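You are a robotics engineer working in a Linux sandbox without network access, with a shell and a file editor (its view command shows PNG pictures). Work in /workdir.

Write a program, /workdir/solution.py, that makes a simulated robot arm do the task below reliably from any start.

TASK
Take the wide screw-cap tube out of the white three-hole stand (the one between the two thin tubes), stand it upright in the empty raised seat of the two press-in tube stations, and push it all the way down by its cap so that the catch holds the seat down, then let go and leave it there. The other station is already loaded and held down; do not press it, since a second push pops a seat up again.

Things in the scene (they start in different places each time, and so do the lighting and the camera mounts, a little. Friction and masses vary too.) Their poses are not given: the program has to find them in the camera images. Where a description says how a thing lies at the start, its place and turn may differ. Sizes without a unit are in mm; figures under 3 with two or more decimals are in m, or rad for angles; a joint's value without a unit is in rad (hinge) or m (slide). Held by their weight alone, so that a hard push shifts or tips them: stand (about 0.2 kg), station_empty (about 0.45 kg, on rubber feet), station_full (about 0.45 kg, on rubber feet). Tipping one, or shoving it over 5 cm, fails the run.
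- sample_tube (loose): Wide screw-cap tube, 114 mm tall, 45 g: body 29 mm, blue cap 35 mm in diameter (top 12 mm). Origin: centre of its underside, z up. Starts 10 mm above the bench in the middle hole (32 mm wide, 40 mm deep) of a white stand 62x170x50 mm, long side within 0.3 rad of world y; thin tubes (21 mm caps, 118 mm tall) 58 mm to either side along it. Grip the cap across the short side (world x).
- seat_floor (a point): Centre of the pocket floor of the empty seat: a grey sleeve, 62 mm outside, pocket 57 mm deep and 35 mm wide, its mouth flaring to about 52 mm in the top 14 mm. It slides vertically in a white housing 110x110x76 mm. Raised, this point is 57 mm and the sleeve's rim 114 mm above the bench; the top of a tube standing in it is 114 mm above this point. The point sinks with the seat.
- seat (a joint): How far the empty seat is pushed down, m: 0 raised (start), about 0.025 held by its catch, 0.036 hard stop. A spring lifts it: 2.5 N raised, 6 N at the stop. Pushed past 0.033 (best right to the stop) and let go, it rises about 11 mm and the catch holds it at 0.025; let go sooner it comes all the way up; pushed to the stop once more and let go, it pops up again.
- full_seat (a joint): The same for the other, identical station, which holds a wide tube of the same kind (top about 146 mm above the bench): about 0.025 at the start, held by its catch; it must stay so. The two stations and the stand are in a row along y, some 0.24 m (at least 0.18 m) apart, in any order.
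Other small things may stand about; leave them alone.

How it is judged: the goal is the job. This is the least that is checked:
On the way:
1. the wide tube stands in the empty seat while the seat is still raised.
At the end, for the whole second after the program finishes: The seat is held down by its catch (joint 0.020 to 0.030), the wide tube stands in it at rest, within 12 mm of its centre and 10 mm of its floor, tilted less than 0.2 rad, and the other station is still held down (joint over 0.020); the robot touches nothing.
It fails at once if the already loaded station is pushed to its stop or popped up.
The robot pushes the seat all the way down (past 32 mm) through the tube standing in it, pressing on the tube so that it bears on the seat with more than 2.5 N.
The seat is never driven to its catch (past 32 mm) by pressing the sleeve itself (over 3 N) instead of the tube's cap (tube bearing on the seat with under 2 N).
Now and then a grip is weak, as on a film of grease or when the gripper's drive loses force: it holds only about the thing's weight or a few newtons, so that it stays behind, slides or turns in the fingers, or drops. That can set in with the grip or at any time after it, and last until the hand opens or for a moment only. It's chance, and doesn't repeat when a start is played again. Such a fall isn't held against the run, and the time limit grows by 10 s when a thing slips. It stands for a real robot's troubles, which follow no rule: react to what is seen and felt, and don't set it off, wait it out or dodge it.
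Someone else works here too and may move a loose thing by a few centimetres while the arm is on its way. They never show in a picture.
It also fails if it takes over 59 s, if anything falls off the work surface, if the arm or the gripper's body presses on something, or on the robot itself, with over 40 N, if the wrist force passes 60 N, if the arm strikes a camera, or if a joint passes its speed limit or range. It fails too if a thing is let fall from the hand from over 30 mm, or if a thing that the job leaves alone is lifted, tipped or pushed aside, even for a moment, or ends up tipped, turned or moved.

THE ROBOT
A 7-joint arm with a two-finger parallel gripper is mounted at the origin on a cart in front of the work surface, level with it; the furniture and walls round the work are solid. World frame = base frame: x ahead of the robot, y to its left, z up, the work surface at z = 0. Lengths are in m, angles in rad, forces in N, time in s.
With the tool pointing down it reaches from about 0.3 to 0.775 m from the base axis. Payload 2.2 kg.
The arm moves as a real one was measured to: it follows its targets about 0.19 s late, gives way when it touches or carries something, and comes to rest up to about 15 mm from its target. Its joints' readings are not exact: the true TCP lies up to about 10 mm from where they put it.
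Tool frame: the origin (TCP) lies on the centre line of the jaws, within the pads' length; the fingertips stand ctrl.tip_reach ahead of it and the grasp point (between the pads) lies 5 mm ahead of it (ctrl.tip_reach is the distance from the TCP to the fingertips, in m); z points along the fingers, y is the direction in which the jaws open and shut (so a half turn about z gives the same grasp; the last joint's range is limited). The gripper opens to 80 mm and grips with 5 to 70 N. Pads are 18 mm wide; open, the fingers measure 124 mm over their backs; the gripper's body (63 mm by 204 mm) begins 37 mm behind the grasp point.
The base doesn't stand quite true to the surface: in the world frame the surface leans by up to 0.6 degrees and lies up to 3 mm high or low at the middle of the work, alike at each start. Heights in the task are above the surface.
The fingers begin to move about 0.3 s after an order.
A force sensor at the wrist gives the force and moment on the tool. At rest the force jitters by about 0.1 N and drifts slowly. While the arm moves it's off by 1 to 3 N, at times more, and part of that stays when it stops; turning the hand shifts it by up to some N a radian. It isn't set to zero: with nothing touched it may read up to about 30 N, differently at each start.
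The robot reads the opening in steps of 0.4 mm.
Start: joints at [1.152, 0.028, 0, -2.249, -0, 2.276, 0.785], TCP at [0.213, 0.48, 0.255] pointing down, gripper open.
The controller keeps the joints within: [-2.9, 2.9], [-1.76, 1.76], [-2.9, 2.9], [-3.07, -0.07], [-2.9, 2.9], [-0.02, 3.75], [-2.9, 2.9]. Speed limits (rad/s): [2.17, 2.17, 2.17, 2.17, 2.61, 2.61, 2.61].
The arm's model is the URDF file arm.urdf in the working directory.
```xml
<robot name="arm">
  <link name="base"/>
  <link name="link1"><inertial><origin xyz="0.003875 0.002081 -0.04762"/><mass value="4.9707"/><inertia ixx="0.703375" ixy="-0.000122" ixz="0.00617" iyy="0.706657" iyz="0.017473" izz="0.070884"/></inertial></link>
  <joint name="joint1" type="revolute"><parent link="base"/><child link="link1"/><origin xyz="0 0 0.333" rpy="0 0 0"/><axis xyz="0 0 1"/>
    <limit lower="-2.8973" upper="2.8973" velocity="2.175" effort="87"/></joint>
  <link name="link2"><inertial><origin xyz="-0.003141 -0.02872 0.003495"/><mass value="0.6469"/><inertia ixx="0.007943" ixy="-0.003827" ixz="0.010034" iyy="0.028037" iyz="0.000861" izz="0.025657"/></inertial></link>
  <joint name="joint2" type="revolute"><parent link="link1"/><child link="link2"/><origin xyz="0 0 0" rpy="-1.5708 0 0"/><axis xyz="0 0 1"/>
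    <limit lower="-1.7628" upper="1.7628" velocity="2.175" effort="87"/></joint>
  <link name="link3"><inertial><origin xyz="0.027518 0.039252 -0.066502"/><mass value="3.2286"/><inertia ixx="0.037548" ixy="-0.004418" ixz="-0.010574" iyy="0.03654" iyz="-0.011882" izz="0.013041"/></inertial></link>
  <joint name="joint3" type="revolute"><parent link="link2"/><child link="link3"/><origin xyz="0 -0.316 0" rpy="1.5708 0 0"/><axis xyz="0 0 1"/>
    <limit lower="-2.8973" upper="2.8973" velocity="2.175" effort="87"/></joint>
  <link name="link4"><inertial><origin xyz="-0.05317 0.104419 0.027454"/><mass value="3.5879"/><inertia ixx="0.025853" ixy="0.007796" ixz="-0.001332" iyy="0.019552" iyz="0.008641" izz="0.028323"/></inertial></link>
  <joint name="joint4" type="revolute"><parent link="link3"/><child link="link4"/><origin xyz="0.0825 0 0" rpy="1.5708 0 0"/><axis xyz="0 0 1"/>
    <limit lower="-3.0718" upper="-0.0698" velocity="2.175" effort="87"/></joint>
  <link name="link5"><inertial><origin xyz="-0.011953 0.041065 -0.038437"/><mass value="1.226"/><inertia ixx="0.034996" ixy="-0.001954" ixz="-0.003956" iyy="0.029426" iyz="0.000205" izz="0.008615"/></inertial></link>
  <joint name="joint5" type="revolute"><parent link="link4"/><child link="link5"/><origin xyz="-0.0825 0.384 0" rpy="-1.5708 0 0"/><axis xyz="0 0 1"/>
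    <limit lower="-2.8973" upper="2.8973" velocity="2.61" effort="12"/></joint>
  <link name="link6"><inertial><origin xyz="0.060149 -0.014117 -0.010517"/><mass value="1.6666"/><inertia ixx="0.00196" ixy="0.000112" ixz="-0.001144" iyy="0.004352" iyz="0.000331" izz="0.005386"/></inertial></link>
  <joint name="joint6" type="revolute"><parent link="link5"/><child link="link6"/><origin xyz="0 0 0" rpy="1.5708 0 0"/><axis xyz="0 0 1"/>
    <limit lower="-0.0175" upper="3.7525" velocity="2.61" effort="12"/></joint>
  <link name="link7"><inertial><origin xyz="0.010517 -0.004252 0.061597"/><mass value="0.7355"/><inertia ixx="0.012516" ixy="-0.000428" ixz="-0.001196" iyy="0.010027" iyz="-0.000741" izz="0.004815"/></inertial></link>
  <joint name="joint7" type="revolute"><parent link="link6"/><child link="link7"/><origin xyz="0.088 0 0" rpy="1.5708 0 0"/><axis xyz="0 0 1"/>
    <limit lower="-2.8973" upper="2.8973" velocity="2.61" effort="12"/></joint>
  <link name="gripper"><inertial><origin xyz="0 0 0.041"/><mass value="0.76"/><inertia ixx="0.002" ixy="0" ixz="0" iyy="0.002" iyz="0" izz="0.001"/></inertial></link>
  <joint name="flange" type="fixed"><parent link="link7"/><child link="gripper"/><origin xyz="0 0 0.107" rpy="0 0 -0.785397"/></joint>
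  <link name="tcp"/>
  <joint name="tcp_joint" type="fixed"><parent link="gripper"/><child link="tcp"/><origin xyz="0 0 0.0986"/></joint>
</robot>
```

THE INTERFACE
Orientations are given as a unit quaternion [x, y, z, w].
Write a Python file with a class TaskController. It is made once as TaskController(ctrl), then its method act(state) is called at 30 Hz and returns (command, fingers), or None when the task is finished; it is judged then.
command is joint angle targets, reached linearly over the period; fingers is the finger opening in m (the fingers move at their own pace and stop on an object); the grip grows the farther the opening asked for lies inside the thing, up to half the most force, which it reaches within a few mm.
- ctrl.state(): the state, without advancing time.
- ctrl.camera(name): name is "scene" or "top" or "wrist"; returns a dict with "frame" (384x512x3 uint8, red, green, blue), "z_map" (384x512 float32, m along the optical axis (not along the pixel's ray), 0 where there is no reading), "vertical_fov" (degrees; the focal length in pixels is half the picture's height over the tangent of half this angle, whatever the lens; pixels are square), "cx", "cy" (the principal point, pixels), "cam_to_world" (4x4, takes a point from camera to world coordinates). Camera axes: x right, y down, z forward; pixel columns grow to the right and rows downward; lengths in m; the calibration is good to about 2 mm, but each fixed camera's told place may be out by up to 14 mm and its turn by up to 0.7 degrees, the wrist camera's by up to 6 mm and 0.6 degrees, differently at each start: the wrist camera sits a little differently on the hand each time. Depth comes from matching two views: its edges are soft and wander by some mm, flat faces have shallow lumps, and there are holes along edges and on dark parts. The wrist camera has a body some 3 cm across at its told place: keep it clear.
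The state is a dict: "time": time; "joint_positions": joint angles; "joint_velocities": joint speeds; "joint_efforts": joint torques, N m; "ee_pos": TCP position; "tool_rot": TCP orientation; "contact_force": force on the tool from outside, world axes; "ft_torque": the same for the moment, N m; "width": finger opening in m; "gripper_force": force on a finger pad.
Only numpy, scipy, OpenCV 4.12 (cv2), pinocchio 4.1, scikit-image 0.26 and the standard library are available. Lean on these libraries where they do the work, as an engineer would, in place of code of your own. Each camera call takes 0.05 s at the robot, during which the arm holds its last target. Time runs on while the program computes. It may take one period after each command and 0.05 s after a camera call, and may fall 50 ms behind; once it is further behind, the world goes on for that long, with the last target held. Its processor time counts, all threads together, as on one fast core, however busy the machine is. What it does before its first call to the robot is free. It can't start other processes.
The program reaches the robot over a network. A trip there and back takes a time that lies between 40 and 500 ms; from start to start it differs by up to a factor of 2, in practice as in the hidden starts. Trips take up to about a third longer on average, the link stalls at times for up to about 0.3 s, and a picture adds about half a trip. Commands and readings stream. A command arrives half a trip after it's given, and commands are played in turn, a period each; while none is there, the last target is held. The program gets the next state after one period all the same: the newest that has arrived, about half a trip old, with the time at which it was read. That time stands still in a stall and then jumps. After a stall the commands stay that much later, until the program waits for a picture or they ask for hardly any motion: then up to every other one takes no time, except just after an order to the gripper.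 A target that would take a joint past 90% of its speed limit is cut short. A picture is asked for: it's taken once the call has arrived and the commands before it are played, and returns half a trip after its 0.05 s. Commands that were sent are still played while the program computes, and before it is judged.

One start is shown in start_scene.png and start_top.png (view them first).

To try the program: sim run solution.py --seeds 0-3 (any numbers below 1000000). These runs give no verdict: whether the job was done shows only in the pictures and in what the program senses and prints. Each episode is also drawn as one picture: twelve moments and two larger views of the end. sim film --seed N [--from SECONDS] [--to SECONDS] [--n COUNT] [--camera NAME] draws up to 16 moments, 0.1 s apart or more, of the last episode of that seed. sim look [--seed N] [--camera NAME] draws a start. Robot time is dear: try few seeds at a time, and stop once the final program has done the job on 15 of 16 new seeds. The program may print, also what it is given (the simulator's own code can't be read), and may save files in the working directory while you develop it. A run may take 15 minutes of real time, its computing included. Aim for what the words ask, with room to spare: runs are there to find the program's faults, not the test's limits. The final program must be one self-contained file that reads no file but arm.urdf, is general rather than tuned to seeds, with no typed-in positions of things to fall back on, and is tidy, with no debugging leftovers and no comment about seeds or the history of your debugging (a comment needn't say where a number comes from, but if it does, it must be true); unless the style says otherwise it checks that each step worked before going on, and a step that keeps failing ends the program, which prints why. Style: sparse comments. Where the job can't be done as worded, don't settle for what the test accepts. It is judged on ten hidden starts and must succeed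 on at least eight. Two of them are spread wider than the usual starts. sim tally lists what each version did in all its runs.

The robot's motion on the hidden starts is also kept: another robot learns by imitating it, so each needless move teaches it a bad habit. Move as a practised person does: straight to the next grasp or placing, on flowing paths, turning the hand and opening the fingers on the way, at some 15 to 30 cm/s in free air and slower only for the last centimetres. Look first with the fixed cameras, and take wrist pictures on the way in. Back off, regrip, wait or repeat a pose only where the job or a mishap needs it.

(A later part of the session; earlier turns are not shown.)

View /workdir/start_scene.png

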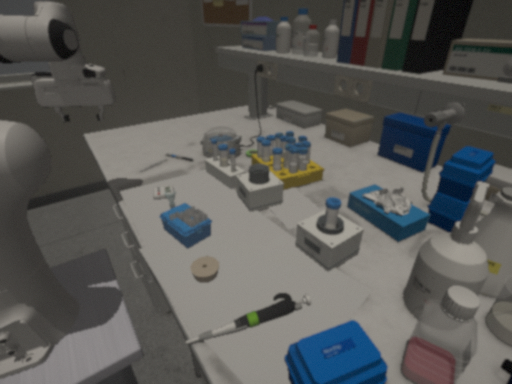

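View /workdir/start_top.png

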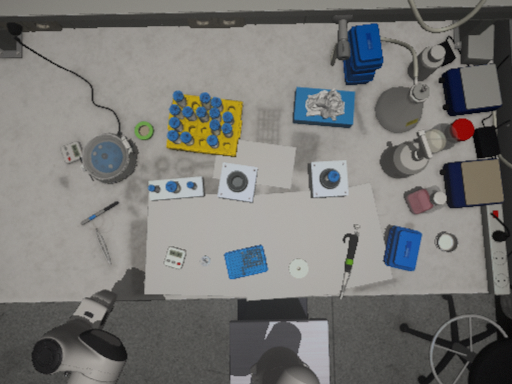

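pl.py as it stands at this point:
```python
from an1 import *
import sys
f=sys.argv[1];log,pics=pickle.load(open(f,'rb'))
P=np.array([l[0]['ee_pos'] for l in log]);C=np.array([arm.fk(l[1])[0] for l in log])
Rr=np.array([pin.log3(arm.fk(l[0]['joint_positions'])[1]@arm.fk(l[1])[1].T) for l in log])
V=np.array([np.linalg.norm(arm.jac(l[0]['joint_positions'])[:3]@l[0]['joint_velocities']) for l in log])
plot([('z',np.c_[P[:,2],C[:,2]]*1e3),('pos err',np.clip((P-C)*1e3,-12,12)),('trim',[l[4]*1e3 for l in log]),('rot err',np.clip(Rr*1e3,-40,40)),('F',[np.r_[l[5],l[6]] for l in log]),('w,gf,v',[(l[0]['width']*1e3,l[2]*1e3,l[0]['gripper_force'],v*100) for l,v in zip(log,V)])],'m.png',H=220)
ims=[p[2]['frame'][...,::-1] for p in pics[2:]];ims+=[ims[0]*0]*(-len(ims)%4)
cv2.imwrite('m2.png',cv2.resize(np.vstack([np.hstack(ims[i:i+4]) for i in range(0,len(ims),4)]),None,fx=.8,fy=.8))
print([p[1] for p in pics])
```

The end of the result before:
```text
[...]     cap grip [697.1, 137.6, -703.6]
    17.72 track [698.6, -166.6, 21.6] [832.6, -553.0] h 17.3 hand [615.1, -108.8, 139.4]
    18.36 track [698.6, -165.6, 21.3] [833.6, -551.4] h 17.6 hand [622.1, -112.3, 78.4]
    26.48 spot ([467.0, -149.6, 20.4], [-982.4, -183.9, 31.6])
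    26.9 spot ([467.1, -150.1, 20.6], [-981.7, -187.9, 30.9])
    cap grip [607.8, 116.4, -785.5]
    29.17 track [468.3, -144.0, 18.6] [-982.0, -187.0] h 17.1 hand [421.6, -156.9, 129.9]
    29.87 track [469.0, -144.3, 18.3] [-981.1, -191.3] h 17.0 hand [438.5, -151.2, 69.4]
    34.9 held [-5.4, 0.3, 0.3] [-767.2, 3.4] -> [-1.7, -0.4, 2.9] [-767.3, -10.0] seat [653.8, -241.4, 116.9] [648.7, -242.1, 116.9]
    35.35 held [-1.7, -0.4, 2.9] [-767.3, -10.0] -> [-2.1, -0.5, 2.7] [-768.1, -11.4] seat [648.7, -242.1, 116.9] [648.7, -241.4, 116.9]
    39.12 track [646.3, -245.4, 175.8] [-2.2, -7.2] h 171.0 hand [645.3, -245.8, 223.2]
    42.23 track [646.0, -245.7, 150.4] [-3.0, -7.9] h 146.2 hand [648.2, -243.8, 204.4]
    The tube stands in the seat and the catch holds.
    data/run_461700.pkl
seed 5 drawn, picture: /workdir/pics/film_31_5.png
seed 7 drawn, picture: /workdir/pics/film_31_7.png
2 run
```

```bash
cd /workdir; python3 pl.py data/run_443020.pkl
```

View /workdir/m.png

View /workdir/m2.png

```text
[0, 0, 74, 86, 174, 194, 216, 275, 288, 486, 492, 526, 539, 677, 688, 932]
```

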